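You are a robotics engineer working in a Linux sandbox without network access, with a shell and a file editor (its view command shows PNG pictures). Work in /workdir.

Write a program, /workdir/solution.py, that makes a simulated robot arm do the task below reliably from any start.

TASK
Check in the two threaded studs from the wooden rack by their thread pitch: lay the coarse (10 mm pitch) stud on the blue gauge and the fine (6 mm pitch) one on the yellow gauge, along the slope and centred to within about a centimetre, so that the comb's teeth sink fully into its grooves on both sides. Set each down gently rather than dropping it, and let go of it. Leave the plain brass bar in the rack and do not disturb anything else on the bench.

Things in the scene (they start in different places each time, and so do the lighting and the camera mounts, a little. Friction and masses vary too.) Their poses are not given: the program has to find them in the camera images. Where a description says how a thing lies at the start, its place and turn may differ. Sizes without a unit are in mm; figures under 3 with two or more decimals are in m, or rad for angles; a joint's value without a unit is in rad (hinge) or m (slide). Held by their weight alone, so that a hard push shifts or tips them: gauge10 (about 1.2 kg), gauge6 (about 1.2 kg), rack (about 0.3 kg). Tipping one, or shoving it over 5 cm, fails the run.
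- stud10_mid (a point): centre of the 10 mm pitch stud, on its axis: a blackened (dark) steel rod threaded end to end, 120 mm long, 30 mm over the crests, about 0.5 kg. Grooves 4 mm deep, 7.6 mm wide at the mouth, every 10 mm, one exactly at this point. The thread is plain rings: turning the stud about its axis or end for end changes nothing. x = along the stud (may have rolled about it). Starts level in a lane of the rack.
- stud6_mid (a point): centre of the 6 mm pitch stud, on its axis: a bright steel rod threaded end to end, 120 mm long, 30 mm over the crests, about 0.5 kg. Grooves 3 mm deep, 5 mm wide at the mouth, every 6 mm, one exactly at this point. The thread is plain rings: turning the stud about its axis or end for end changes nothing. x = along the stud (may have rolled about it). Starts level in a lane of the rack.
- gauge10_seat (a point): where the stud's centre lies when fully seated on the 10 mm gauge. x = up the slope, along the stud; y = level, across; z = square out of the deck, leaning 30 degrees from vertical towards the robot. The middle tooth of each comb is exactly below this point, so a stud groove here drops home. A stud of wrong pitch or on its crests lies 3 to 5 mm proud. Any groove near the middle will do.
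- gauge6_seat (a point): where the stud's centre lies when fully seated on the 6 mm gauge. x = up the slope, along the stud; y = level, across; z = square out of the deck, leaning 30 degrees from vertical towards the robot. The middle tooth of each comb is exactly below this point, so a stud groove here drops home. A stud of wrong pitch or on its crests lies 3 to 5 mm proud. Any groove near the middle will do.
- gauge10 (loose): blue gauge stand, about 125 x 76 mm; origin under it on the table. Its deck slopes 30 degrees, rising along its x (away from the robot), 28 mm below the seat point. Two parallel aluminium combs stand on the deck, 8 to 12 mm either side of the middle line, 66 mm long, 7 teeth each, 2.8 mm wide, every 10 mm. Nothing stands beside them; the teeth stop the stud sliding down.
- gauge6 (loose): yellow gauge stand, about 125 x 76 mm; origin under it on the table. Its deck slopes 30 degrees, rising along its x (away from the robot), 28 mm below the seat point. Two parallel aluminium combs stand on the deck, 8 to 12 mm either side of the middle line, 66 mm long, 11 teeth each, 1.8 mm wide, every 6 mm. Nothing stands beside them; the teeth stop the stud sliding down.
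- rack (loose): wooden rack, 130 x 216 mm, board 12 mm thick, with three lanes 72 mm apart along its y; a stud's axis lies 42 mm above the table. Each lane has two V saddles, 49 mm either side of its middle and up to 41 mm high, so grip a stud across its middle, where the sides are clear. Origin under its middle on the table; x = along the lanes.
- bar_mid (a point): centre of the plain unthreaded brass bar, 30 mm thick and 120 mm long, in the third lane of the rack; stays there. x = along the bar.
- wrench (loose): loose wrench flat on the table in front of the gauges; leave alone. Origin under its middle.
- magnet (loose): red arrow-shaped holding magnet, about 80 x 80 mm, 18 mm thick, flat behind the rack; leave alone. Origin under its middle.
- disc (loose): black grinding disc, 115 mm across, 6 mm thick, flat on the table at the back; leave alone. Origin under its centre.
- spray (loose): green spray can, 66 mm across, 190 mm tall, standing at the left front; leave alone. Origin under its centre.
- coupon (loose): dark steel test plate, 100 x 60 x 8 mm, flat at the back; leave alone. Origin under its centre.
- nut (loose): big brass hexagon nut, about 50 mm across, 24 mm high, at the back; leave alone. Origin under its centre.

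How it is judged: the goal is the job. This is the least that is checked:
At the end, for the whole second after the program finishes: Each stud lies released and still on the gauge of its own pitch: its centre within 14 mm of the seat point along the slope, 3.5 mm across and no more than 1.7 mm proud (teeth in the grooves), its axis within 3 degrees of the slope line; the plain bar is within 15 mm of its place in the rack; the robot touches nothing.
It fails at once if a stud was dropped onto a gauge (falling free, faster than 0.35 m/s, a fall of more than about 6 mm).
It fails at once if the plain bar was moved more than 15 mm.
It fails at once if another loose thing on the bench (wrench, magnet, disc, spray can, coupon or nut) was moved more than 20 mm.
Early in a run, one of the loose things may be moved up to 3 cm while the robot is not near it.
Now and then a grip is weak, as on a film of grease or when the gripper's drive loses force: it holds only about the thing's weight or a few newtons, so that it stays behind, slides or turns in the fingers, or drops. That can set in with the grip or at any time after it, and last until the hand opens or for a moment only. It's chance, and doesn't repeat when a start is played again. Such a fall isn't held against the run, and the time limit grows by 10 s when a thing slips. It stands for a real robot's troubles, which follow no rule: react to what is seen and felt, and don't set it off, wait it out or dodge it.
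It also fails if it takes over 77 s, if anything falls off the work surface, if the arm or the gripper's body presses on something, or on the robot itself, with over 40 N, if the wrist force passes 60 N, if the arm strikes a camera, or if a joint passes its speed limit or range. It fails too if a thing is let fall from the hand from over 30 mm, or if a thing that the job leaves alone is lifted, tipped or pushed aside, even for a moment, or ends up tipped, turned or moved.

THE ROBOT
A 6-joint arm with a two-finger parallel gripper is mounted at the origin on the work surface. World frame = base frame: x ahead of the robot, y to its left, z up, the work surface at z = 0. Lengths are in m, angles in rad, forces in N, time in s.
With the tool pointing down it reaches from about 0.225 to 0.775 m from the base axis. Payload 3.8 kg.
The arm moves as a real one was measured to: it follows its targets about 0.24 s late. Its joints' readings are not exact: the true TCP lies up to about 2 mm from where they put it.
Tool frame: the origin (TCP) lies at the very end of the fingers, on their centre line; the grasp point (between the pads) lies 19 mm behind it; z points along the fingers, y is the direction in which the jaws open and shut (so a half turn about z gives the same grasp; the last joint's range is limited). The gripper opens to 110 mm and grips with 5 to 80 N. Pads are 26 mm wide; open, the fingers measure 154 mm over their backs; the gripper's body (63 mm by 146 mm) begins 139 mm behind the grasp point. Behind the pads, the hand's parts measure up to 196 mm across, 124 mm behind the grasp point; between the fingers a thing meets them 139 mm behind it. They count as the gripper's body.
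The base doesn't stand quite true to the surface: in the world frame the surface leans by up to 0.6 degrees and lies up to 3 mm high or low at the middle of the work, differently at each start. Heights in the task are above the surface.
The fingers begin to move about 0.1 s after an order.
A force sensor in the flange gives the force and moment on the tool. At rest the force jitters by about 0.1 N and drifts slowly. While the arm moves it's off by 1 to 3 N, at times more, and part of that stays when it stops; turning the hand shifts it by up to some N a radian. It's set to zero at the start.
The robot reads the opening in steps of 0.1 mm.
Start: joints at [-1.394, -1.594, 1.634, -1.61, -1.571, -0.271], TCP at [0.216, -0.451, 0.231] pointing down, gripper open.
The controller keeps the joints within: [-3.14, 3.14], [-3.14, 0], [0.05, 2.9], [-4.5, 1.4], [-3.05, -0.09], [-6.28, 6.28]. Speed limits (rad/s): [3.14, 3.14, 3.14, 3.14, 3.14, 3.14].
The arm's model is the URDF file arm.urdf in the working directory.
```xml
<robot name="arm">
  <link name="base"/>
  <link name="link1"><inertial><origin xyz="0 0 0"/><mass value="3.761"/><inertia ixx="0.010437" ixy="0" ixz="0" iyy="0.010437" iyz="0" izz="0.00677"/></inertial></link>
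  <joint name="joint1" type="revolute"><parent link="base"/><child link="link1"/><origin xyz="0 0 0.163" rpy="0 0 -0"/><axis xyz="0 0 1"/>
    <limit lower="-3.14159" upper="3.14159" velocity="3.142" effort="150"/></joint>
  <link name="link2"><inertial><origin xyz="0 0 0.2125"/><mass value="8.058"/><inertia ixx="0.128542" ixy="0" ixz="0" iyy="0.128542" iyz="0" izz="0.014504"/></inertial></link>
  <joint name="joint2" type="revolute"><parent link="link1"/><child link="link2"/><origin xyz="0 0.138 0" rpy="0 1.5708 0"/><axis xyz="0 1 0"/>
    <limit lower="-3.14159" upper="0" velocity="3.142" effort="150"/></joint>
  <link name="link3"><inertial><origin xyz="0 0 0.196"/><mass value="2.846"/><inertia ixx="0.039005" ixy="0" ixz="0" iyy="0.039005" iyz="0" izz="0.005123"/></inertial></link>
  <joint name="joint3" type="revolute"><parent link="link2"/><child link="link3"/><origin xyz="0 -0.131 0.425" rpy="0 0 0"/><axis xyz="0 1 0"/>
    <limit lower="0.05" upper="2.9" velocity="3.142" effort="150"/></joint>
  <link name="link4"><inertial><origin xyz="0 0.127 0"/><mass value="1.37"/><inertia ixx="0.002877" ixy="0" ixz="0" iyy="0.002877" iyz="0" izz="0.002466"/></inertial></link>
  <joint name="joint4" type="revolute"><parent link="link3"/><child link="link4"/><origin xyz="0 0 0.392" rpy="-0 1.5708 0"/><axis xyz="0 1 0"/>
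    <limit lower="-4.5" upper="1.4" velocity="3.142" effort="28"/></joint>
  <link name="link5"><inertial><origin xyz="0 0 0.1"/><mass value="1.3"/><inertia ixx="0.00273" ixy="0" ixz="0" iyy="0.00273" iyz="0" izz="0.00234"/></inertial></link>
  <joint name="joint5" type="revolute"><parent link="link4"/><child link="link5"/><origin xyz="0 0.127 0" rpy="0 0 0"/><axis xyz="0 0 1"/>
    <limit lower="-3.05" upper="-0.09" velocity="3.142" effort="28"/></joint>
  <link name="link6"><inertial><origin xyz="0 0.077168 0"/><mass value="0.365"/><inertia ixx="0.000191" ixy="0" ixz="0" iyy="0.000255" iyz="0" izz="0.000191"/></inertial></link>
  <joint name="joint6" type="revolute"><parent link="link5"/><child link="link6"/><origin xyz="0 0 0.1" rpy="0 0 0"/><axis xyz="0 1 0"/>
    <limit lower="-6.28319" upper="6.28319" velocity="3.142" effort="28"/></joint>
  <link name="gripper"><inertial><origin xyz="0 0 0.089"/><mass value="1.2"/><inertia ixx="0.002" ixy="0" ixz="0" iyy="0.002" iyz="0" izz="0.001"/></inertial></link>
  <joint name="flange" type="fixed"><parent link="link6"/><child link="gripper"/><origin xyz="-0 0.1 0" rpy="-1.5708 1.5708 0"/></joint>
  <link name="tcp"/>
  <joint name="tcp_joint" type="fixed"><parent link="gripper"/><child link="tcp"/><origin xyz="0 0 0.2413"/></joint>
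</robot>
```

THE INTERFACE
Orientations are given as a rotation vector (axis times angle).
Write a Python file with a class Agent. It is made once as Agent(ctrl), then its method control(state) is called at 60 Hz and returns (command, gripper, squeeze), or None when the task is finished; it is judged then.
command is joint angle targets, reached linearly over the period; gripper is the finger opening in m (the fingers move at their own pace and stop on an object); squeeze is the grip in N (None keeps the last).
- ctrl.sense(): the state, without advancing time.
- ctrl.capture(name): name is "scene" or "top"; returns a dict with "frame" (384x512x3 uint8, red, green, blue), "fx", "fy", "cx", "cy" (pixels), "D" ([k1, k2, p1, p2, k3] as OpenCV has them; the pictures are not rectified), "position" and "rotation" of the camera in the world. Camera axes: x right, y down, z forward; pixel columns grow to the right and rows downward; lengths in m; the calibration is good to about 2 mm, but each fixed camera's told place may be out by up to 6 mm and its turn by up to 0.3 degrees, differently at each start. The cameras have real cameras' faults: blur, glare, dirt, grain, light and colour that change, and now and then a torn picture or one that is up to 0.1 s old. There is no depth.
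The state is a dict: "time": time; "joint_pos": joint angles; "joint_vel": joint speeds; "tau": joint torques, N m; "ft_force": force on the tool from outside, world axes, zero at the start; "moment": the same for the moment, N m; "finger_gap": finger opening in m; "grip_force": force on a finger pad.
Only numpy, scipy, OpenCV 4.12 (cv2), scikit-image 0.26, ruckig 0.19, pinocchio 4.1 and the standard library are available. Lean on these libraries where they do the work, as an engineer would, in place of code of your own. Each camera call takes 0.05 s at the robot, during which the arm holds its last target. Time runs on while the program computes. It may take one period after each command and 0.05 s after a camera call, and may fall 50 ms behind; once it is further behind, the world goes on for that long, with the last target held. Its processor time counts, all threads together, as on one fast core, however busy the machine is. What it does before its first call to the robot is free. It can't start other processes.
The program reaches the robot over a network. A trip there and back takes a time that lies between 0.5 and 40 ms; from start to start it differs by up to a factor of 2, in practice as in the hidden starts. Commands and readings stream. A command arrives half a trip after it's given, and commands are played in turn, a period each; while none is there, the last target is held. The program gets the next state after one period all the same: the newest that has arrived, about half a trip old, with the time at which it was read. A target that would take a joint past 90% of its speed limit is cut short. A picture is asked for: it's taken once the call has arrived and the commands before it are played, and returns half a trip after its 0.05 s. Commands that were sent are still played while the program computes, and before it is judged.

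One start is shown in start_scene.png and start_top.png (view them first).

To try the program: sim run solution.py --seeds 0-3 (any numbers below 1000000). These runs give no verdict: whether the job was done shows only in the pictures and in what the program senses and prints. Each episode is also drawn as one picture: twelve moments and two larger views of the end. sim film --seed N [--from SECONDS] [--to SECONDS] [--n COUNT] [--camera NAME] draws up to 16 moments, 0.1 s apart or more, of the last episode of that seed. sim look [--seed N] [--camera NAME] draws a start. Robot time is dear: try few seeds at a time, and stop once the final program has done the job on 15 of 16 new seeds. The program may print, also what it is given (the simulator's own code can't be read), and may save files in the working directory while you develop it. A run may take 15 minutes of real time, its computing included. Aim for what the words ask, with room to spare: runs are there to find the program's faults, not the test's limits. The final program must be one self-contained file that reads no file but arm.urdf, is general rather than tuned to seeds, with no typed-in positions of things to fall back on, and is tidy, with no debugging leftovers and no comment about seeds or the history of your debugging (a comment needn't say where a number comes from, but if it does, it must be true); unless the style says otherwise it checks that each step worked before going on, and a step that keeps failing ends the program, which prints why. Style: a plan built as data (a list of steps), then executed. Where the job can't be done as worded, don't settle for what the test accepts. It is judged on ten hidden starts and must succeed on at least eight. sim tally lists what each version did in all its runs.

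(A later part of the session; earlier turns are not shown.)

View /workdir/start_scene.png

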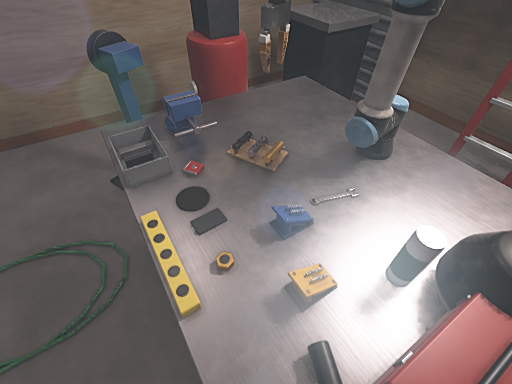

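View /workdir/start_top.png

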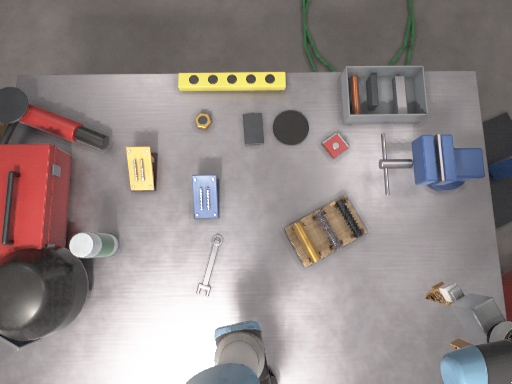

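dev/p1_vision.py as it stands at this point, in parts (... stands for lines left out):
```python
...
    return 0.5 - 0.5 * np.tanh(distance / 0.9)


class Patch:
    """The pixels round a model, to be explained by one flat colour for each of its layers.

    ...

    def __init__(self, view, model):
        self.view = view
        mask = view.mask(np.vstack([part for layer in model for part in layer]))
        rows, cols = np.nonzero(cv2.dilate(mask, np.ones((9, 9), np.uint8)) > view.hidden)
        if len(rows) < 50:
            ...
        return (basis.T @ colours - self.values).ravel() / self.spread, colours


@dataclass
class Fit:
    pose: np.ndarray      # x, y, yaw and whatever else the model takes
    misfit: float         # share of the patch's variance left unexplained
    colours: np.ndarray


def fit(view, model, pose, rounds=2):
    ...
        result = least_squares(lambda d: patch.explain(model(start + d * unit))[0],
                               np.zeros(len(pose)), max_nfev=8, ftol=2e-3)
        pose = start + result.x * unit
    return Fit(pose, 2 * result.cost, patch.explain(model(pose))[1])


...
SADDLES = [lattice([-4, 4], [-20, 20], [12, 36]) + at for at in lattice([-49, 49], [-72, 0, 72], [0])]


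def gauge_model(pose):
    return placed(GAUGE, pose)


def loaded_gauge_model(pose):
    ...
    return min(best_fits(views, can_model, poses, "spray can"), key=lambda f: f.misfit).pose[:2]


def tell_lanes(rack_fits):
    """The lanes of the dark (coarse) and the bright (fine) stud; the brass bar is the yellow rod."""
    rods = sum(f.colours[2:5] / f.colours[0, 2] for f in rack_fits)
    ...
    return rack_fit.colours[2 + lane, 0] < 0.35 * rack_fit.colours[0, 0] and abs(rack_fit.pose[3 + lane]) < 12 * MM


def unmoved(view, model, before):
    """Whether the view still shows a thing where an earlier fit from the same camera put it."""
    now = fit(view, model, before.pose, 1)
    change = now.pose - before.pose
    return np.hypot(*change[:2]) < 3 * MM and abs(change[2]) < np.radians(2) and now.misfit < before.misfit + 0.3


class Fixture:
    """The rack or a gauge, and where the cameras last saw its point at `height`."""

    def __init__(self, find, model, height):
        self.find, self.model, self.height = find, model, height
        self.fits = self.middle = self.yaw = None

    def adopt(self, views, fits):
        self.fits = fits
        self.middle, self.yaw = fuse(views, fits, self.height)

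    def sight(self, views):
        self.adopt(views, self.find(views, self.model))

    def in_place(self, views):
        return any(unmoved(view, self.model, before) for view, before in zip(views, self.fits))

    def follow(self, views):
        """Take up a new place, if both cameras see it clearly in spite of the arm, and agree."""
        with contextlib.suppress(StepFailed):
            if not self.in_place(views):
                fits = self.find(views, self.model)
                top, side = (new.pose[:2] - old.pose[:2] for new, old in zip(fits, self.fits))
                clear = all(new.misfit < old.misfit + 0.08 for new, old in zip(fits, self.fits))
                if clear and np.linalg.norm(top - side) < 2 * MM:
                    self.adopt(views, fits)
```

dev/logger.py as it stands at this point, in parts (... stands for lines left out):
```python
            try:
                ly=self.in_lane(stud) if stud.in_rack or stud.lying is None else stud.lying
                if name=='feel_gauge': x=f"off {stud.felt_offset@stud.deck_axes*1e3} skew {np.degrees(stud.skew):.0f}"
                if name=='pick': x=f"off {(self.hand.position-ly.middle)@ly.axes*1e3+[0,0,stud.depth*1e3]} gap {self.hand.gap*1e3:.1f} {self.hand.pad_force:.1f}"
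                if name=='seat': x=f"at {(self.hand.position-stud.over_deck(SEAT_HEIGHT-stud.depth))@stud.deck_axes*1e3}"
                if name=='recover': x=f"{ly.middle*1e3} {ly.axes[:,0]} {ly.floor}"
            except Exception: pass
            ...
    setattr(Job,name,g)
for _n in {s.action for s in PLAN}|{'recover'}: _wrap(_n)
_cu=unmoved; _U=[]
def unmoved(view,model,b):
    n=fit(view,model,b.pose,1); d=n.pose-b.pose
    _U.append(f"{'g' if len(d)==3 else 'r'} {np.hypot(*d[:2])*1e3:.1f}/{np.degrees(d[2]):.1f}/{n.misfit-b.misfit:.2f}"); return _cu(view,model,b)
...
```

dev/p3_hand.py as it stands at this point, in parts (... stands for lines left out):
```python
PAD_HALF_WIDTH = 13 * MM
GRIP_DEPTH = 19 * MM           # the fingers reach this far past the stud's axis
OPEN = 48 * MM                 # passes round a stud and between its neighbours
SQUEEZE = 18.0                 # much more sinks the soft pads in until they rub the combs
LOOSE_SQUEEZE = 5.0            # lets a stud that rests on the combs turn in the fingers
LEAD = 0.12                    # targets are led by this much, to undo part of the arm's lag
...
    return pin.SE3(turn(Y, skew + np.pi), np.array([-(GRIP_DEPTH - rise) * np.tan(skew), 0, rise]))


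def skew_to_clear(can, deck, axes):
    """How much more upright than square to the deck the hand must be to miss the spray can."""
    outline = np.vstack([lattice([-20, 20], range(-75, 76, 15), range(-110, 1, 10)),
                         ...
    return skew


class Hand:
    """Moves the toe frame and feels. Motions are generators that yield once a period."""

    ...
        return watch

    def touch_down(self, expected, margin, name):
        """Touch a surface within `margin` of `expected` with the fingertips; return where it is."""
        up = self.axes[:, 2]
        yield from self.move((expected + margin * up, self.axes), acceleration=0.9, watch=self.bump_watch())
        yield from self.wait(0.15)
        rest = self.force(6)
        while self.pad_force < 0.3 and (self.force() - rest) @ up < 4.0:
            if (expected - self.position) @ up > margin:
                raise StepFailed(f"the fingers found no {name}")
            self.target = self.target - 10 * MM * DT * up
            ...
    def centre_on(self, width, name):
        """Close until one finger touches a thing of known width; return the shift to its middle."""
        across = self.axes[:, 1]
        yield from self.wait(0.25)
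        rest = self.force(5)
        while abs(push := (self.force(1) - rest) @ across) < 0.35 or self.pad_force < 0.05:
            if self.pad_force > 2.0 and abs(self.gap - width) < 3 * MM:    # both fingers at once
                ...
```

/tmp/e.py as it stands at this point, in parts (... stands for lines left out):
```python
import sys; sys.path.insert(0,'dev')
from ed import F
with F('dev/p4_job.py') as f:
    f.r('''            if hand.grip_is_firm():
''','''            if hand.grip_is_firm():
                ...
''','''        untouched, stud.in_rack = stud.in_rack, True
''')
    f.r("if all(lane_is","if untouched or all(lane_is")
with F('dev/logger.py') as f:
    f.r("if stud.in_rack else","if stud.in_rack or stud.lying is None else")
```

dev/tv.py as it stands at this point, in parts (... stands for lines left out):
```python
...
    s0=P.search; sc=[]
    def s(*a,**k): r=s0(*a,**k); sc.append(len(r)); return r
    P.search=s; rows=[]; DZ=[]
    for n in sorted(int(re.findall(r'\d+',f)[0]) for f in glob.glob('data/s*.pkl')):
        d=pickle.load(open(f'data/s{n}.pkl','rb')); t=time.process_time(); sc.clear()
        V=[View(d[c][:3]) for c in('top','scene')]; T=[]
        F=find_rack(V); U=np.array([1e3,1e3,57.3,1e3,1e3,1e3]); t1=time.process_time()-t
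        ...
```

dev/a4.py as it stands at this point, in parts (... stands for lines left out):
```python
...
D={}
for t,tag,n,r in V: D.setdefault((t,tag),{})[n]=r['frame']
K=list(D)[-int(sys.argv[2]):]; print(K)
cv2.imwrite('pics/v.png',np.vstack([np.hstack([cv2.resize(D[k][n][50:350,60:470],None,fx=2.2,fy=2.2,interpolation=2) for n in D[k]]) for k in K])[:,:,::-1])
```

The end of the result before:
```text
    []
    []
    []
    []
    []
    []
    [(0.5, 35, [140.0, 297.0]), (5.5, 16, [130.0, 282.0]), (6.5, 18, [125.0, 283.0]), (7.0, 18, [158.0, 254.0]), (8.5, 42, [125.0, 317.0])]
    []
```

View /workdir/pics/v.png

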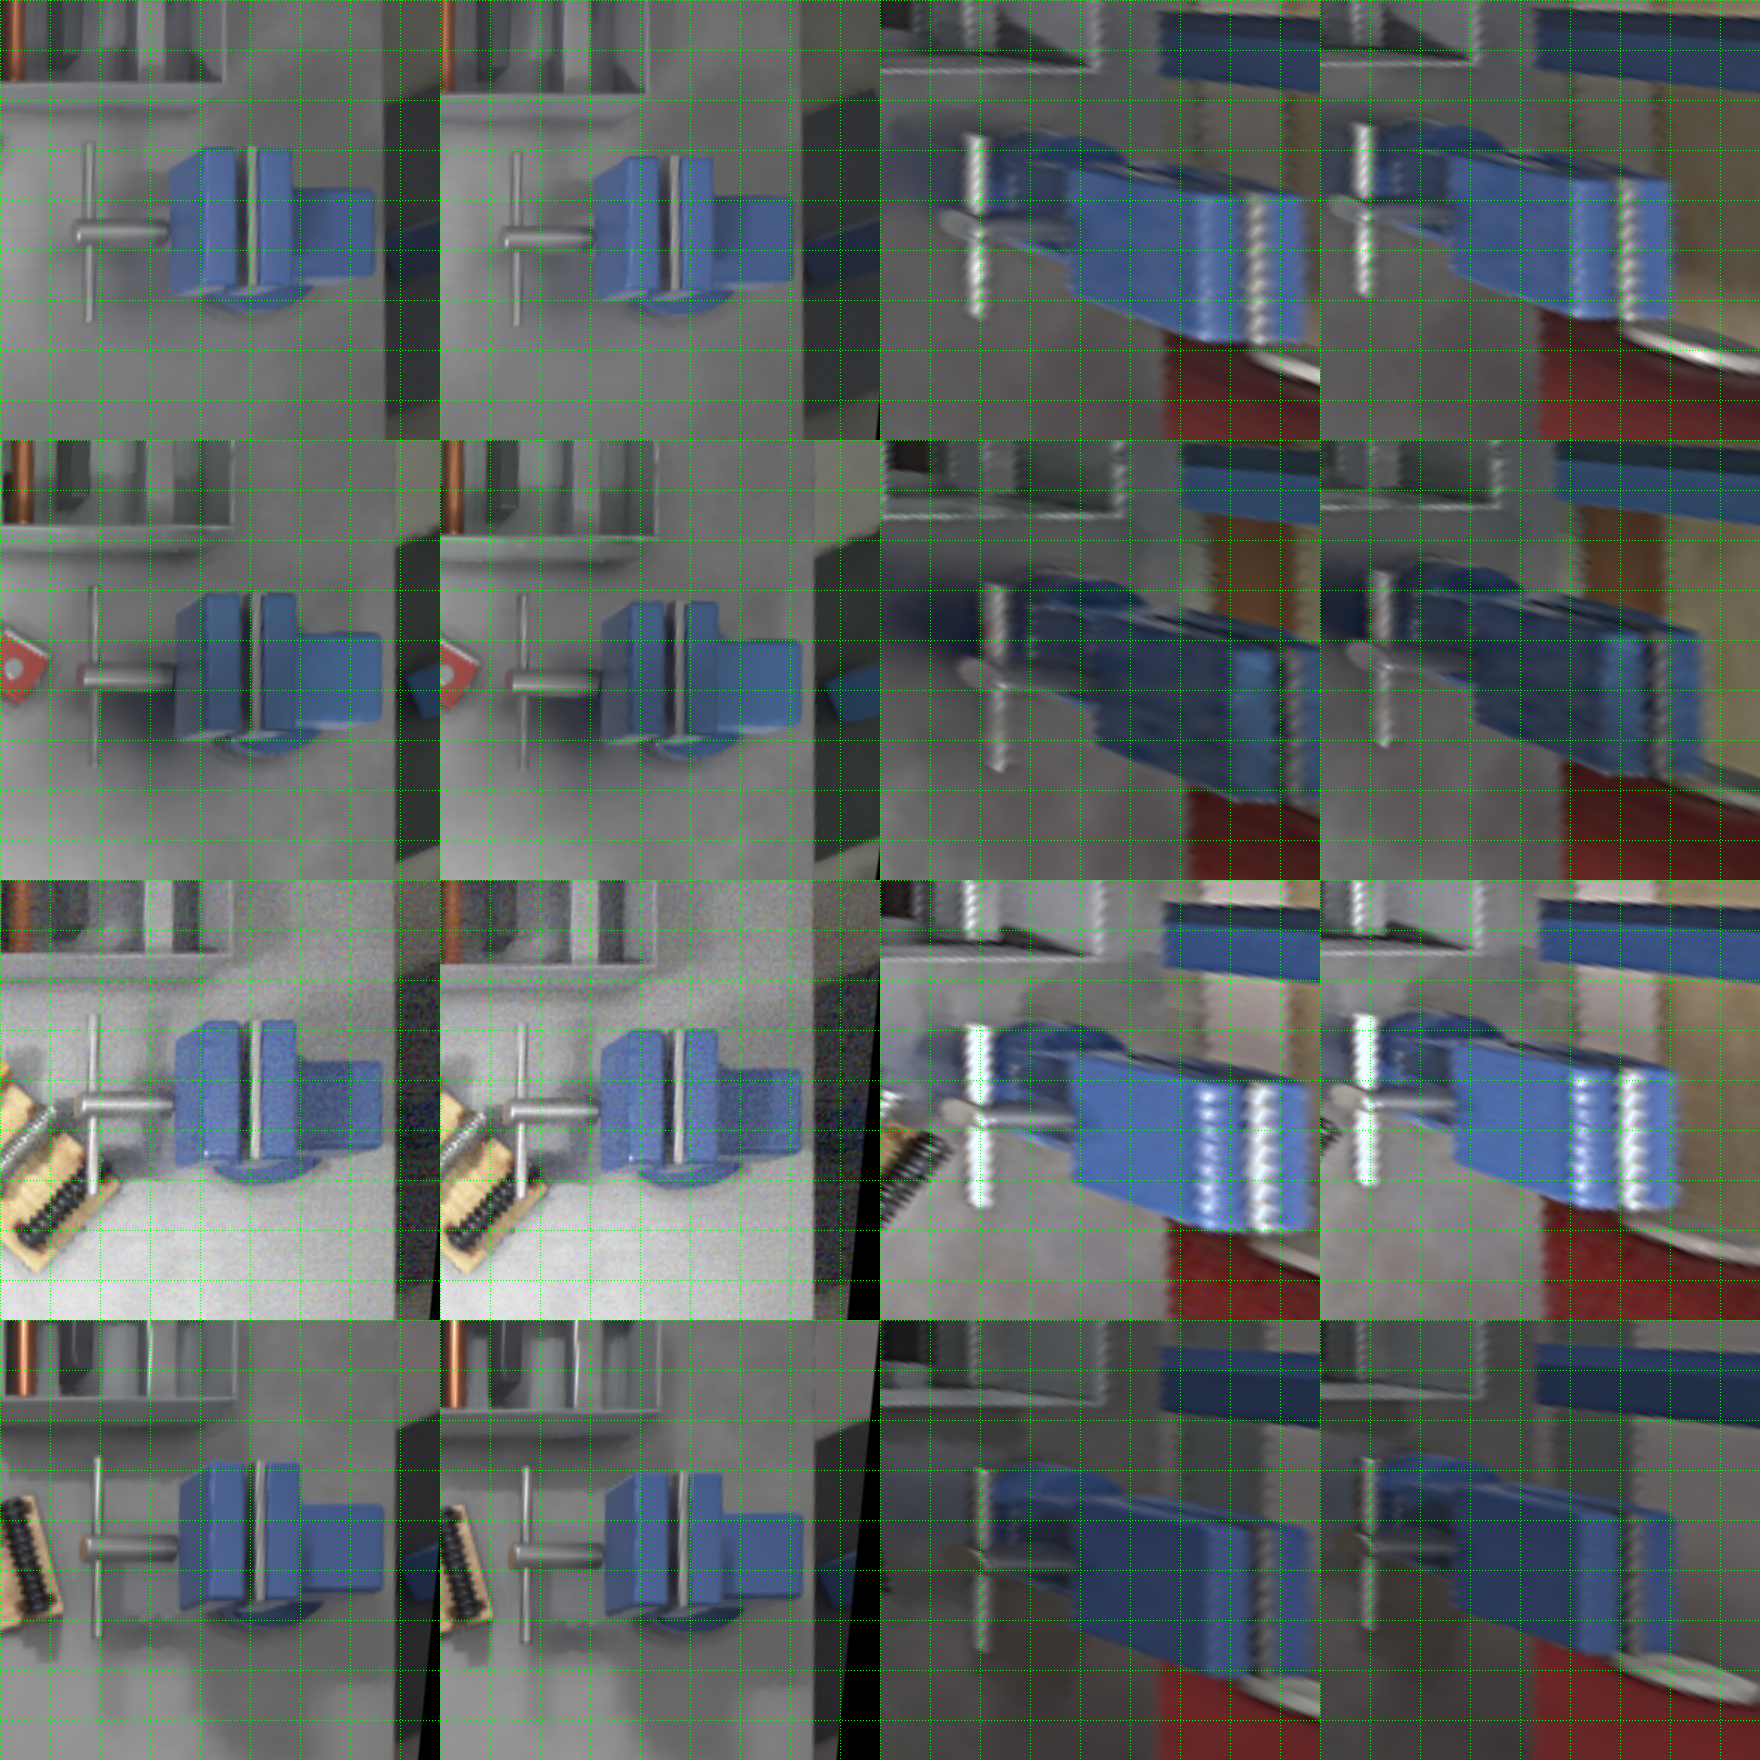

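```bash
cd /workdir; cat > /tmp/e.py <<'E'
import sys; sys.path.insert(0,'dev')
from ed import F
with F('dev/p1_vision.py') as f:
    f.r("    colours: np.ndarray\n","    colours: np.ndarray   # for each layer: yellowness, redness, brightness\n    view: View\n")
    f.r("patch.explain(model(pose))[1])","patch.explain(model(pose))[1], view)")
    f.r("view.mask(np.vstack([part for layer in model for part in layer]))","view.mask(corners_of(model))")
    f.r("class Patch:",'''def corners_of(model):
    return np.vstack([part for layer in model for part in layer])


class Patch:''')
    f.between("def fuse(","# ----",'''def trusted_mean(fits, values):
    """Mean of one value per fit, favouring a good fit and a camera that looks straight down."""
    return np.average(values, 0, [f.view.R[2, 2] ** 4 / f.misfit for f in fits])


def triangulate(fits, height):
    """Where a model's point at `height` is, from each camera's ray to it and from the table."""
    information = np.outer(Z, Z) / (2.5 * MM) ** 2
    total = information @ (height * Z)
    for found in fits:
        point = np.r_[found.pose[:2], height]
        ray = (point - found.view.position) / np.linalg.norm(point - found.view.position)
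        across = (np.eye(3) - np.outer(ray, ray)) / (3.5 * MM) ** 2
        information, total = information + across, total + across @ point
    return np.linalg.solve(information, total)


''')
    f.r("\n\ndef gauge_model",'''VICE = [                                                                       # origin under its handle
    [CIRCLE * 70 * MM + [0, -170 * MM, 20 * MM], lattice([-42, 42], [-260, -110], [20, 125])],
    [lattice([-62, 62], [-163, -76], [90, 163])],                              # jaws
    [lattice([-62, 62], [-163, -76], [163])],                                  # their top
    [lattice([-62, 62], [-126, -116], [163])],                                 # their steel faces
    [lattice([-9, 9], [-76, 14], [80, 98])],                                   # spindle
    [lattice([-90, 90], [-4, 4], [85, 93])],                                   # handle
]
# Points on the surfaces that the hand has to miss.
VICE_POINTS = np.vstack([lattice(range(-90, 91, 6), [-5, 5], [84, 94]),
                         lattice([-11, 0, 11], range(-75, 16, 10), [80, 98]),
                         lattice(range(-62, 63, 12), [-76], range(91, 164, 12))])
GAUGE_POINTS = on_deck(np.vstack([lattice(range(-65, 66, 10), [-34, -12, 12, 34], [0]),
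                                  lattice(range(-33, 34, 11), [-10, 10], [21])]))
ROD_POINTS = np.vstack([CIRCLE[:, ::-1] * STUD_RADIUS + at for at in lattice(range(-60, 61, 15), [0], [0])])
SADDLE_POINTS = np.vstack([lattice([-49, 49], [y - 20, y + 20], [41]) for y in (-72, 0, 72)])
CAN_POINTS = np.vstack([CIRCLE * CAN_RADIUS + z * Z for z in np.linspace(0, CAN_HEIGHT, 12)])


def gauge_model''')
    f.r("def tell_lanes",'''def find_vice(views, model):
    inside = lattice(range(-50, 51, 20), [-82, -100], [110, 130, 150])
    outside = np.vstack([lattice([-85, 85], [-82, -100], [130, 150]), lattice([-50, -30, 30, 50], [-50], [70])])
    poses = search(views, [v.tint["blue"] for v in views], inside, outside, np.radians([-10, 0, 10]), count=2)
    return best_fits(views, model, poses, "vice")


def tell_lanes''')
    f.between("def unmoved",None,'''def unmoved(view, model, before):
    """Whether the view still shows a thing where an earlier fit from the same camera put it."""
    reach = 8
    mask = cv2.dilate(view.mask(corners_of(model(before.pose))), np.ones((5, 5), np.uint8)) & (1 - view.hidden)
    left, top, width, height = cv2.boundingRect(mask)
    window = np.s_[top:top + height, left:left + width]
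    old, new = (cv2.GaussianBlur(v.features, (0, 0), 0.8) for v in (before.view, view))
    around = cv2.copyMakeBorder(new, *[reach] * 4, cv2.BORDER_REPLICATE)
    around = around[top:top + height + 2 * reach, left:left + width + 2 * reach]
    match = cv2.matchTemplate(around, old[window], cv2.TM_CCOEFF_NORMED, mask=mask[window])
    if match.max() > match[reach, reach] + 0.015:
        return False
    change = fit(view, model, before.pose, 1).pose - before.pose
    return np.hypot(*change[:2]) < 4 * MM and abs(change[2]) < np.radians(2.5)


class Fixture:
    """A thing that stands on the table, and where the cameras last saw its point at `height`."""

    def __init__(self, name, find, model, height):
        self.name, self.find, self.model, self.height = name, find, model, height
        self.fits = self.middle = self.yaw = None

    def adopt(self, fits):
        if self.fits:
            self.middle = self.middle + np.r_[trusted_mean(fits, self.shifts(fits)), 0]
        else:
            self.middle = triangulate(fits, self.height)
        self.fits, self.yaw = fits, trusted_mean(fits, [f.pose[2] for f in fits])

    def shifts(self, fits):
        return [new.pose[:2] - old.pose[:2] for new, old in zip(fits, self.fits)]

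    def sight(self, views):
        self.adopt(self.find(views, self.model))

    def in_place(self, views):
        return all(unmoved(view, self.model, before) for view, before in zip(views, self.fits))

    def follow(self, views):
        """With the arm over the bench: keep up with a move if both cameras agree on it."""
        if unmoved(views[1], self.model, self.fits[1]):
            return
        fits = self.find(views, self.model)
        top, side = self.shifts(fits)
        if np.linalg.norm(top - side) > MM or any(a.misfit > b.misfit + 0.08 for a, b in zip(fits, self.fits)):
            raise StepFailed(f"the {self.name} has been moved")
        self.adopt(fits)

    def to_world(self, points):
        return points @ turn(Z, self.yaw).T + self.middle - self.height * Z
''')
with F('dev/p3_hand.py') as f:
    f.r("SQUEEZE = 18.0 ","NARROW = 42 * MM               # for where there is less room, or less doubt\nSQUEEZE = 18.0 ")
    f.between("def skew_to_clear","class Hand",'''def hand_clearance(points, toe, axes, skew, opening):
    """About how far the nearest of the points is from the hand with its toe frame at (toe, axes)."""
    tcp = pin.SE3(axes, toe) * tool_offset(skew)
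    x, y, z = ((points - tcp.translation) @ tcp.rotation).T
    body = z < -150 * MM
    finger = np.interp(-z / MM, [0, 45, 143], [8, 22, 43]) * MM
    beside = np.where(body, abs(y) - 75 * MM, np.maximum(abs(y) - opening / 2 - finger, opening / 2 - abs(y)))
    before = abs(x) - np.where(z < -110 * MM, 32 * MM, 15 * MM)
    return np.max([before, beside, z], 0).min()


def stud_clearance(points, middle, axes):
    x, y, z = ((points - middle) @ axes).T
    return np.maximum(abs(x) - STUD_LENGTH / 2, np.hypot(y, z) - STUD_RADIUS).min()


def skew_to_clear(points, deck, axes):
    """How much more upright than square to the deck the hand must be to stay well off the points."""
    for skew in np.radians([0, 6, 12, 18]):
        if hand_clearance(points, deck, axes, skew, OPEN) > 35 * MM:
            break
    return skew


@dataclass
class Lying:
    """Where a stud lies."""
    middle: np.ndarray
    axes: np.ndarray       # x along the stud, z away from what it lies on
    floor: float           # how far under its axis the fingers meet a surface; 0 if not known


@dataclass
class Grasp:
    axes: np.ndarray       # of the toe frame
    opening: float
    depth: float           # from the stud's axis to the toe
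    floor: float           # as in Lying; 0 if the surface is not to be touched
    way_out: list          # offsets that the gripped stud passes through


def choose_grasp(lying, skew, overhead, beside):
    """The plainest grasp that is well clear of the obstacles, or else the clearest.

    To get round an obstacle the hand may roll about the stud, and draw the stud out lengthwise.
    """
    along, _, up = lying.axes.T
    options = []
    for draw, roll in itertools.product([0, 45, 90, 130], np.radians([0, 10, -10, 18, -18, 26, -26, 32, -32])):
        axes = lying.axes @ turn(X, roll)
        rise = 70 * MM * axes[:, 2]
        drawn = 20 * MM * up - draw * MM * along
        way_out = [20 * MM * up, drawn, drawn + rise] if draw else [rise]
        if lying.floor and not roll:
            options.append(Grasp(axes, OPEN, min(GRIP_DEPTH, lying.floor - 1.5 * MM), lying.floor, way_out))
        room = max(lying.floor, STUD_RADIUS) - 3 * MM - (NARROW / 2 + 5 * MM) * abs(np.sin(roll))
        if room > 6 * MM:
            options.append(Grasp(axes, NARROW, min(STUD_RADIUS, room), 0.0, way_out))

    def clearance(grasp):
        def hand(offset, depth, opening):
            toe = lying.middle + offset - depth * grasp.axes[:, 2]
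            return min(hand_clearance(overhead, toe, grasp.axes, skew, opening) - 5 * MM,
                       hand_clearance(beside, toe, grasp.axes, skew, opening))

        way_in = np.linspace(0, 90 * MM * grasp.axes[:, 2], 4)
        way_out = np.vstack([np.linspace(a, b, 6) for a, b in itertools.pairwise([0 * Z, *grasp.way_out])])
        return min(*(hand(offset, grasp.floor or grasp.depth, grasp.opening) for offset in way_in),
                   *(hand(offset, grasp.depth, 2 * STUD_RADIUS) for offset in way_out),
                   *(stud_clearance(overhead, lying.middle + offset, grasp.axes) for offset in way_out))

    return next((g for g in options if clearance(g) > 5 * MM), None) or max(options, key=clearance)


''')
    f.r('''"""Touch a surface within `margin` of `expected` with the fingertips; return where it is."""''','''"""Feel for a surface with the fingertips, from `margin` above `expected`; return where it is."""''')
    f.r("@ up > margin:","@ up > 10 * MM:")
    f.r('''        yield from self.wait(0.25)
        rest = self.force(5)''','''        yield from self.wait(0.15)
        rest = self.force(5)''')
with F('dev/p4_job.py') as f:
    f.between("@dataclass\nclass Lying","class Stud:","")
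    f.r("SEAT_TOLERANCE = 1.5 * MM\n","""LOOKOUT = np.array([0.29, 0.0, 0.2])    # with the toe here, the arm hides the work from neither camera
TRAVEL_HEIGHT = 0.155          # of the toe: a tilted stud in the hand clears one on a gauge
SEAT_TOLERANCE = 1.5 * MM
""")
    f.r('''        self.gauge_colour = gauge_colour
        self.gauge = Fixture(''','''        self.gauge = Fixture(f"{gauge_colour} gauge", ''')
    f.s=f.s.replace("{stud.gauge_colour} gauge","{stud.gauge.name}")
    f.r('''self.skew = None
        self.depth = GRIP_DEPTH        # from the held stud's axis to the toe
''','''self.skew = self.grasp = None
''')
    f.r("SEAT_HEIGHT - self.depth","SEAT_HEIGHT - self.grasp.depth")
    f.between("        self.home =","    def release",'''        self.studs = {"coarse": Stud("blue"), "fine": Stud("yellow")}
        self.rack = Fixture("rack", find_rack, self.rack_model, LANE_HEIGHT)
        self.vice = Fixture("vice", find_vice, partial(placed, VICE), 90 * MM)
        self.can_points = None
        self.sideways_error = np.zeros(3)      # of the cameras, as last felt
        self.earlier_views = []

    def look(self, cameras=("top", "scene"), frames=3):
        return [View([self.ctrl.capture(name) for _ in range(frames)]) for name in cameras]

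    def rack_model(self, pose):
        return rack_model(pose, empty=[s.lane for s in self.studs.values() if not s.in_rack])

    def in_lane(self, stud):
        axes = turn(Z, self.rack.yaw)
        along = np.mean([f.pose[3 + stud.lane] for f in self.rack.fits])
        middle = self.rack.to_world(lane_point(stud.lane, along))
        return Lying(middle + axes[:, 1] * (axes[:, 1] @ self.sideways_error), axes, LANE_HEIGHT - BOARD_HEIGHT)

    def obstacles(self, stud):
        """Points on the tall things, and on the low ones that may be beside the stud."""
        tall = [self.can_points, *([self.vice.to_world(VICE_POINTS)] if self.vice.fits else [])]
        free = [s.lane for s in self.studs.values() if s is stud or not s.in_rack]
        rods = [ROD_POINTS + lane_point(lane, 0) for lane in range(3) if lane not in free]
        low = [self.rack.to_world(np.vstack([SADDLE_POINTS, *rods]))]
        low += [s.gauge.to_world(GAUGE_POINTS) for s in self.studs.values() if not (s is stud and s.on_gauge)]
        return np.vstack(tall) + self.sideways_error, np.vstack(low) + self.sideways_error

    def check_below(self, fixture, side):
        """With the hand over the fixture: the side view must still show it where it was."""
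        side = copy.copy(side)
        side.hidden = side.mask(lattice([-65, 65], [-28, 28], [-5, 100]) @ self.hand.axes.T + self.hand.target)
        if not unmoved(side, fixture.model, fixture.fits[1]):
            raise StepFailed(f"the {fixture.name} has been moved")

    def travel(self, point, axes, via=(), **options):
        """Rise, by way of the offsets in `via`, and go to above `point`."""
        hand = self.hand
        rising = [hand.target + offset for offset in via]
        last = rising[-1] if rising else hand.target
        if len(via) == 1 and np.allclose(via[0][:2], 0):
            rising = []
        if last[2] < TRAVEL_HEIGHT:
            rising.append(np.r_[last[:2], TRAVEL_HEIGHT])
        above = np.r_[point[:2], max(point[2], TRAVEL_HEIGHT)]
        options.setdefault("watch", hand.bump_watch(22.0))
        yield from hand.move(*[(p, hand.axes) for p in rising], (above, axes), **options)
        yield from hand.wait(0.1)

    def load_watch(self, limit):
        bump = self.hand.bump_watch(limit)

        def watch():
            if not self.hand.holds_stud():
                raise StepFailed("the stud slipped from the fingers")
            bump()
        return watch

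    def stand_back(self, _=None):
        self.hand.lean(0.0)
        yield from self.travel(LOOKOUT, np.eye(3))

    def survey(self, _=None):
        """Find the rack and which rod is which, the gauges, and the tall things near them."""
        views = self.look(frames=5)
        self.earlier_views = [views]
        fits = find_rack(views, rack_model)
        self.studs["coarse"].lane, self.studs["fine"].lane = tell_lanes(fits)
        self.rack.adopt(fits)
        for stud in self.studs.values():
            stud.gauge.sight(views)
        self.can_points = CAN_POINTS + np.r_[find_can(views), 0]
        with contextlib.suppress(StepFailed):      # The job does not need there to be a vice.
            self.vice.sight(views)
        yield from self.hand.wait(0.1)

    def feel_gauge(self, stud):
        """Touch the deck for its height and a comb's side for the middle line."""
        if stud.felt_offset is not None:
            return
        hand, (_, across, up) = self.hand, stud.deck_axes.T
        known = [s.felt_offset for s in self.studs.values() if s.felt_offset is not None]
        expected = stud.gauge.middle + sum(axis * (axis @ offset) for offset in known for axis in (across, up))
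        stud.skew = skew_to_clear(self.can_points, expected, stud.deck_axes)
        hand.lean(stud.skew)
        hand.opening = NARROW if known else OPEN
        yield from self.travel(expected, stud.deck_axes)
        self.check_below(stud.gauge, *self.look(["scene"]))
        deck = yield from hand.touch_down(expected, (5 if known else 11) * MM, "deck")
        if (deck - expected) @ up > 10 * MM:
            raise StepFailed("the fingers met something above the deck")
        yield from hand.shift(7 * MM * up)
        deck = deck + (yield from hand.centre_on(COMBS_WIDTH + MM, "combs"))
        hand.opening = OPEN
        yield from hand.wait(0.1)
        stud.felt_offset = deck - stud.gauge.middle
        self.sideways_error = across * (across @ stud.felt_offset)

    def pick(self, stud):
        """Grip the stud across its middle, centred on it by touch."""
        hand = self.hand
        hand.lean(stud.skew)
        if hand.holds_stud():
            return
        lying = stud.lying = self.in_lane(stud) if stud.in_rack else stud.lying
        grasp = stud.grasp = choose_grasp(lying, stud.skew, *self.obstacles(stud))
        middle, up = lying.middle, grasp.axes[:, 2]
        hand.opening = grasp.opening
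        yield from self.travel(middle + up * (TRAVEL_HEIGHT - middle[2]) / up[2], grasp.axes)
        if stud.in_rack:
            views = self.look()
            self.check_below(self.rack, views[1])
            stud.gauge.follow(views)
            self.earlier_views[1:] = [views]
        if grasp.floor:
            yield from hand.touch_down(middle - grasp.floor * up, 8 * MM, "surface beside the stud")
            yield from hand.shift((grasp.floor - grasp.depth) * up)
        else:
            yield from hand.move((middle - grasp.depth * up, grasp.axes), speed=0.12, watch=hand.bump_watch(7.0))
        yield from hand.shift((yield from hand.centre_on(2 * STUD_RADIUS - MM / 2, "stud")))
        for _ in range(3):
            yield from hand.set_fingers(22 * MM, 0.3)
            hand.opening = 0.0
            yield from hand.wait(0.25)
            if hand.grip_is_firm():
                stud.in_rack = stud.on_gauge = False
                return
            print(f"the grip is weak ({hand.pad_force:.0f} N): gripping again")
            yield from hand.set_fingers(38 * MM, 0.4)
            yield from hand.wait(0.2)
        raise StepFailed("the fingers got no firm grip on the stud")

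    def carry(self, stud):
        """Lift the stud out and bring it over its gauge, tilted to the slope."""
        via, stud.grasp.way_out = stud.grasp.way_out, []
        yield from self.travel(stud.over_deck(50 * MM), stud.deck_axes, via, speed=0.55, acceleration=1.0,
                               watch=self.load_watch(25.0))
        self.check_below(stud.gauge, *self.look(["scene"]))

    def press(self, stud, rest, load, slide, done, seconds):
        """Press the stud on with `load` and down the slope with `slide`, giving way sideways.

        Returns whether done(force on the stud, in the deck's axes) came true in time.
        """
        hand, axes = self.hand, stud.deck_axes
        watch = self.load_watch(20.0)
        for _ in range(round(seconds / DT)):
            force = (hand.force(3) - rest) @ axes
            if done(force):
                return True
            proud = stud.proud(hand.target)
            if proud < -8 * MM:
                raise StepFailed("the stud did not meet the combs")
            excess = force - [slide, 0, load]
            excess[:2] -= np.clip(excess[:2], -0.25, 0.25)
            velocity = np.clip(excess * [1.2, 0.8, 1.2], [-3.5, -2, -6], [3, 2, 3])
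            if force[2] < 1.2 and not slide:
                velocity[2] = -30 if proud > 7 * MM else -6
            hand.target = hand.target + axes @ velocity * MM * DT
            yield
            watch()
        return False

    def seat(self, stud):
        """Lower the stud onto the combs, ease it down the slope until the teeth stop it, and unload it."""
        hand = self.hand
        above = stud.over_deck(SEAT_HEIGHT - stud.grasp.depth + 32 * MM, along=HEAD_START)
        yield from hand.move((above, stud.deck_axes), acceleration=0.8, watch=self.load_watch(18.0))
        yield from hand.wait(0.35)
        press = partial(self.press, stud, hand.force(10))
        if not (yield from press(3.0, 0.0, lambda force: force[2] > 2.0, 6.0)):
            raise StepFailed("the stud did not come to rest on the combs")
        shifted = stud.proud(hand.position) > 6.5 * MM
        for loose in (True,) if shifted else (False, True):
            if loose:      # The stud has shifted in the fingers: let it turn flat onto the combs.
                hand.squeeze = LOOSE_SQUEEZE
                yield from hand.wait(0.2)
                yield from press(8.0, 1.0, lambda force: force[2] > 7.0, 7.0)
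            yield from press(2.2, 4.2, lambda force: force[0] > max(2.6, force[2]), 4.0)
            yield from press(4.8, 1.0, lambda force: force[2] > 3.6 and force[0] < 1.9, 1.5)
            if stud.proud(hand.position) < SEAT_TOLERANCE:
                break

''')
    f.r("self.in_rack, self.seated = True, False","self.in_rack, self.on_gauge, self.seated = True, False, False")
    f.r("hand.set_fingers(34 * MM, 0.5)","hand.set_fingers(32 * MM, 0.45 if stud.proud(hand.position) < SEAT_TOLERANCE else 1.3)")
    f.between("    def go_home","    def confirm","")
    f.r("From the home pose: the cameras","With the arm stood back: the cameras")
    f.between("    def recover","# -----",'''    def recover(self, stud):
        """Stand back and find the stud and its gauge again."""
        hand = self.hand
        hand.target, hand.squeeze = hand.target + np.clip(hand.position - hand.target, -3 * MM, 3 * MM), SQUEEZE
        yield from hand.wait(0.25)
        if stud is None:
            return
        if not hand.holds_stud():
            hand.opening = NARROW
        if hand.target[2] < TRAVEL_HEIGHT - 30 * MM:
            yield from hand.shift(45 * MM * hand.axes[:, 2], acceleration=1.0)
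        yield from self.stand_back()
        views = self.look(frames=4)
        if not hand.holds_stud():
            self.relocate(views, stud)
        if not stud.on_gauge and not stud.gauge.in_place(views):
            stud.gauge.sight(views)
            if stud.in_rack:
                stud.felt_offset = None

    def aligned(self, views, stud):
        """Copies of the views, their cameras shifted so that both put the gauge where it is."""
        views = [copy.copy(view) for view in views]
        truth = stud.gauge.middle + self.sideways_error
        for view, seen in zip(views, stud.gauge.fits):
            view.position = view.position + np.r_[truth[:2] - seen.pose[:2], 0]
        return views

    def relocate(self, views, stud):
        """Find the stud: in its lane, on its gauge, on the table or on top of something."""
        untouched, stud.in_rack, stud.on_gauge = stud.in_rack, True, False
        fits = find_rack(views, self.rack_model)
        if untouched or all(lane_is_filled(f, stud.lane) for f in fits):
            self.rack.adopt(fits)
            return
        stud.in_rack = False
        lane = self.in_lane(stud)
        middle, axes = find_stray_stud(self.aligned(views, stud), self.earlier_views,
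                                       ROD @ lane.axes.T + lane.middle)
        along, *aside = (middle - stud.over_deck(SEAT_HEIGHT)) @ stud.deck_axes
        if abs(along) < 35 * MM and np.hypot(*aside) < 10 * MM and abs(axes[:, 0] @ stud.deck_axes[:, 0]) > 0.96:
            stud.lying, stud.on_gauge = Lying(stud.over_deck(SEAT_HEIGHT, along), stud.deck_axes, SEAT_HEIGHT), True
        elif middle[2] < STUD_RADIUS + 6 * MM:
            level = turn(Z, np.arctan2(axes[1, 0], axes[0, 0]))
            stud.lying = Lying(np.r_[middle[:2], STUD_RADIUS], level, STUD_RADIUS)
        else:
            stud.lying = Lying(middle, axes, 0.0)


''')
    f.r('    Step("survey"),','    Step("stand_back"),\n    Step("survey"),')
    f.r('Step("go_home")','Step("stand_back")')
    f.r('Step("pick", stud)','Step("pick", stud, resume="pick")')
    f.s=f.s.replace('resume="pick"','resume="feel_gauge"')
with F('dev/logger.py') as f:
    f.s=f.s.replace("stud.depth","stud.grasp.depth")
    f.r('{self.hand.pad_force:.1f}"','{self.hand.pad_force:.1f} up {stud.grasp.axes[:,2]} floor {stud.grasp.floor:.3f} out {len(stud.grasp.way_out)}"')
    f.between("_cu=","class _C","_U=[]\n")
E
python3 /tmp/e.py && sh dev/mk.sh; cat > dev/t2.py <<'E'
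import pickle,sys,glob,re,time; sys.path[:0]=['.','dev']
from solution import *
from tv import tile
np.set_printoptions(precision=1,suppress=True,linewidth=200)
T=[]
for n in sorted(int(re.findall(r'\d+',f)[0]) for f in glob.glob('data/s*.pkl')):
    d=pickle.load(open(f'data/s{n}.pkl','rb')); J=Job(None,Hand(d['st'])); J.look=lambda **k:[View(d[c]) for c in('top','scene')]
    t=time.process_time(); list(J.survey()); t=time.process_time()-t; o=[]
    for s in J.studs.values():
        sk=skew_to_clear(J.can_points,s.gauge.middle,s.deck_axes); ly=J.in_lane(s); t1=time.process_time(); g=choose_grasp(ly,sk,*J.obstacles(s))
        o.append(f"| lane {s.lane} {ly.middle*1e3} sk {np.degrees(sk):.0f} roll {np.degrees(np.arccos(g.axes[2,2])):.0f} fl {g.floor:.2f} out {len(g.way_out)} {time.process_time()-t1:.2f}")
    print(n,'%.2f'%t,*((J.vice.middle*1e3,'%.1f'%np.degrees(J.vice.yaw),[round(float(f.misfit),2) for f in J.vice.fits]) if J.vice.fits else [None]),*o)
    if n in(1,9,32): T+=[tile(f.view,placed(VICE,f.pose),56,320) for f in J.vice.fits]
cv2.imwrite('pics/v.png',np.hstack(T)[:,:,::-1])
# template test on logged views
mt=cv2.matchTemplate; M=[]
def spy(*a,**k): r=mt(*a,**k); M.append(r.max()-r[8,8]); return r
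cv2.matchTemplate=spy
for fn in glob.glob('data/L*.log'):
    D={}
    for t,tag,n,r in pickle.load(open(fn,'rb'))[1]: D.setdefault((t,tag),{}).setdefault(n,[]).append(r)
    K=list(D); J=Job(None,Hand(d['st'])); J.look=lambda **k:[View(D[K[0]][c]) for c in('top','scene')]; list(J.survey()); print(fn,[k[1][:4] for k in K[1:]])
    for fx in(J.rack,*[s.gauge for s in J.studs.values()]):
        print('  ',fx.name[:4],*[f"{int(unmoved(View(D[k]['scene']),fx.model,fx.fits[1]))}:{M[-1]:.3f}" for k in K[1:]])
E
export OMP_NUM_THREADS=1 OPENBLAS_NUM_THREADS=1; python3 dev/t2.py
```

View /workdir/pics/v.png

```text
0 0.97 [ 616.9 -401.4   91.8] -0.9 [0.21, 0.24] | lane 0 [ 611.3 -325.3   42.8] sk 0 roll 10 fl 0.00 out 1 0.00 | lane 2 [ 574.9 -186.    42.8] sk 6 roll 0 fl 0.03 out 1 0.00
1 0.92 [ 620.6 -390.7   90.5] -0.7 [0.19, 0.17] | lane 1 [ 571.3 -114.7   41.5] sk 0 roll 0 fl 0.03 out 1 0.00 | lane 0 [ 579.4 -186.2   41.5] sk 0 roll 0 fl 0.03 out 1 0.00
2 0.91 [ 620.1 -394.6   89.9] -1.0 [0.33, 0.24] | lane 1 [ 609.2 -240.3   41.9] sk 0 roll 0 fl 0.03 out 1 0.00 | lane 0 [ 590.6 -309.9   41.9] sk 0 roll 0 fl 0.03 out 1 0.00
3 0.88 [ 618.5 -400.2   89.9] -0.4 [0.24, 0.22] | lane 0 [ 415.  -380.7   40.6] sk 6 roll 0 fl 0.03 out 1 0.00 | lane 2 [ 419.3 -236.8   40.6] sk 0 roll 0 fl 0.03 out 1 0.00
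4 0.95 [ 614.  -400.6   93.2] -0.9 [0.21, 0.27] | lane 2 [488.5 -16.8  43.1] sk 0 roll 0 fl 0.03 out 1 0.00 | lane 1 [493.8 -88.7  43.1] sk 0 roll 0 fl 0.03 out 1 0.00
5 0.88 [ 619.4 -396.5   90.8] -1.2 [0.21, 0.29] | lane 2 [ 499.9 -167.1   42.2] sk 0 roll 0 fl 0.03 out 1 0.00 | lane 0 [ 511.9 -310.6   42.2] sk 0 roll 0 fl 0.03 out 1 0.00
6 0.93 [ 620.6 -401.1   92. ] -0.2 [0.34, 0.29] | lane 1 [ 396.  -310.1   42.6] sk 0 roll 0 fl 0.03 out 1 0.00 | lane 0 [ 363.4 -374.3   42.6] sk 0 roll 0 fl 0.03 out 1 0.00
7 0.92 [ 615.9 -396.6   91.8] -0.5 [0.22, 0.26] | lane 0 [ 616.8 -334.3   42.5] sk 6 roll 18 fl 0.00 out 1 0.01 | lane 2 [ 578.8 -195.4   42.5] sk 0 roll 0 fl 0.03 out 1 0.00
9 1.06 [ 620.2 -393.9   91.5] -0.5 [0.36, 0.21] | lane 0 [ 531.4 -378.8   42.6] sk 0 roll 10 fl 0.00 out 3 0.13 | lane 1 [ 579.6 -325.3   42.6] sk 0 roll 10 fl 0.00 out 1 0.00
11 0.90 [ 615.1 -402.9   91.4] -0.5 [0.19, 0.22] | lane 1 [ 497.3 -335.4   41.8] sk 0 roll 0 fl 0.03 out 1 0.00 | lane 2 [ 521.  -267.4   41.8] sk 18 roll 0 fl 0.03 out 1 0.00
13 0.98 [ 618.8 -394.6   93. ] -0.5 [0.29, 0.21] | lane 0 [ 528.2 -189.3   43.8] sk 6 roll 0 fl 0.03 out 1 0.00 | lane 1 [ 555.6 -122.7   43.8] sk 0 roll 0 fl 0.03 out 1 0.00
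16 0.98 [ 620.3 -411.1   91.8] -1.3 [0.34, 0.48] | lane 2 [ 496.2 -186.9   40.6] sk 0 roll 0 fl 0.03 out 1 0.00 | lane 0 [ 473.3 -329.1   40.6] sk 0 roll 0 fl 0.03 out 1 0.00
18 0.90 [ 618.9 -394.9   90.1] -0.7 [0.22, 0.28] | lane 1 [ 598.8 -129.8   41.9] sk 0 roll 0 fl 0.03 out 1 0.00 | lane 0 [ 641.1 -188.1   41.9] sk 0 roll 0 fl 0.03 out 1 0.00
29 0.94 [ 620.5 -401.4   93.2] 0.3 [0.28, 0.2] | lane 1 [ 624.  -121.    42.3] sk 0 roll 0 fl 0.03 out 1 0.00 | lane 2 [595.8 -54.8  42.3] sk 18 roll 0 fl 0.03 out 1 0.00
31 0.86 [ 621.  -402.3   92. ] -0.9 [0.24, 0.24] | lane 2 [ 529.4 -167.7   42.5] sk 0 roll 0 fl 0.03 out 1 0.00 | lane 1 [ 544.5 -238.2   42.5] sk 0 roll 0 fl 0.03 out 1 0.00
32 1.18 [ 616.2 -393.2   94.5] -0.5 [0.22, 0.24] | lane 0 [ 619.3 -350.9   44.3] sk 0 roll 32 fl 0.00 out 1 0.13 | lane 2 [ 580.6 -212.2   44.3] sk 0 roll 0 fl 0.03 out 1 0.00
39 0.94 [ 620.6 -402.2   90.9] -0.3 [0.26, 0.32] | lane 1 [ 503.7 -279.5   41.7] sk 0 roll 0 fl 0.03 out 1 0.00 | lane 2 [ 548.4 -223.1   41.7] sk 0 roll 0 fl 0.03 out 1 0.00
43 0.95 [ 620.  -400.8   91.2] -0.9 [0.21, 0.22] | lane 2 [575.4 -65.6  42.2] sk 0 roll 0 fl 0.03 out 1 0.00 | lane 0 [ 621.9 -201.9   42.2] sk 0 roll 0 fl 0.03 out 1 0.00
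46 0.92 [ 618.3 -401.2   91.2] -0.5 [0.21, 0.22] | lane 1 [ 582.1 -211.9   41.4] sk 0 roll 0 fl 0.03 out 1 0.00 | lane 0 [ 576.5 -283.7   41.4] sk 0 roll 0 fl 0.03 out 1 0.00
48 0.97 [ 622.1 -402.4   91.6] -1.0 [0.25, 0.36] | lane 1 [ 517.5 -157.4   42.1] sk 18 roll 0 fl 0.03 out 1 0.00 | lane 0 [ 500.7 -227.4   42.1] sk 0 roll 0 fl 0.03 out 1 0.00
53 0.83 [ 620.1 -398.1   91.7] -0.1 [0.59, 0.4] | lane 2 [ 537.5 -246.7   41.7] sk 18 roll 0 fl 0.03 out 1 0.00 | lane 1 [ 541.7 -318.6   41.7] sk 0 roll 0 fl 0.03 out 1 0.00
54 1.06 [ 620.4 -401.5   93. ] -0.4 [0.18, 0.22] | lane 2 [ 562.6 -128.8   43.1] sk 0 roll 0 fl 0.03 out 1 0.00 | lane 1 [ 530.  -193.    43.1] sk 0 roll 0 fl 0.03 out 1 0.00
data/L41189.log ['feel', 'pick', 'carr', 'go_h', 'carr', 'feel', 'pick', 'carr', 'conf', 'conf']
   rack 1:0.000 1:0.000 1:0.000 1:0.000 1:0.000 0:0.067 1:0.000 1:0.013 1:0.000 1:0.000
   blue 1:0.000 0:0.423 0:0.383 0:0.423 0:0.405 0:0.313 0:0.318 0:0.315 0:0.322 0:0.321
   yell 1:0.000 1:0.000 1:0.000 1:0.000 1:0.000 1:0.000 1:0.000 1:0.000 1:0.000 1:0.000
data/L39255.log ['feel', 'pick', 'carr', 'feel', 'go_h', 'feel', 'pick', 'carr', 'conf', 'conf']
   rack 1:0.000 1:0.000 1:0.000 1:0.000 1:0.000 1:0.000 1:0.000 1:0.000 1:0.000 1:0.000
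   blue 1:0.000 1:0.000 1:0.000 1:0.010 1:0.000 1:0.000 1:0.000 1:0.000 1:0.000 1:0.000
   yell 0:0.693 0:0.696 0:0.693 0:0.696 0:0.699 0:0.700 0:0.695 0:0.697 0:0.739 0:0.739
data/L40485.log ['feel', 'pick', 'carr', 'go_h', 'carr', 'go_h', 'carr']
   rack 1:0.000 1:0.000 1:0.000 1:0.000 1:0.000 1:0.000 1:0.000
   blue 1:0.000 0:0.361 0:0.357 0:0.347 0:0.330 0:0.350 0:0.333
   yell 1:0.000 1:0.000 1:0.000 1:0.000 1:0.000 1:0.000 1:0.000
data/L41973.log ['feel', 'go_h', 'feel', 'pick', 'carr', 'go_h', 'carr', 'go_h', 'carr']
   rack 1:0.000 1:0.000 1:0.000 1:0.000 1:0.000 1:0.000 1:0.000 1:0.000 1:0.000
   blue 0:0.394 0:0.424 0:0.427 0:0.425 0:0.476 0:0.441 0:0.523 0:0.466 0:0.470
   yell 1:0.000 1:0.000 1:0.000 1:0.000 1:0.000 1:0.000 1:0.000 1:0.000 1:0.000
data/L41994.log ['feel', 'go_h', 'feel', 'pick', 'carr', 'feel', 'pick', 'carr', 'conf', 'conf']
   rack 1:0.000 1:0.000 1:0.000 1:0.000 1:0.000 1:0.000 1:0.000 1:0.000 1:0.000 1:0.000
   blue 0:0.734 0:0.727 0:0.708 0:0.722 0:0.733 0:0.642 0:0.654 0:0.671 0:0.669 0:0.668
   yell 1:0.000 1:0.000 1:0.000 1:0.000 1:0.000 1:0.000 1:0.000 1:0.000 1:0.000 1:0.000
data/L39251.log ['feel', 'go_h', 'feel', 'pick', 'carr', 'feel', 'pick', 'carr', 'conf', 'conf']
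   rack 1:0.000 1:0.000 1:0.000 1:0.000 1:0.000 1:0.000 1:0.000 1:0.002 0:0.012 0:0.014
   blue 0:0.360 0:0.381 0:0.353 0:0.362 0:0.370 0:0.347 0:0.287 0:0.277 0:0.307 0:0.318
   yell 1:0.000 1:0.000 1:0.000 1:0.000 1:0.000 1:0.000 1:0.000 1:0.000 1:0.002 1:0.002
```

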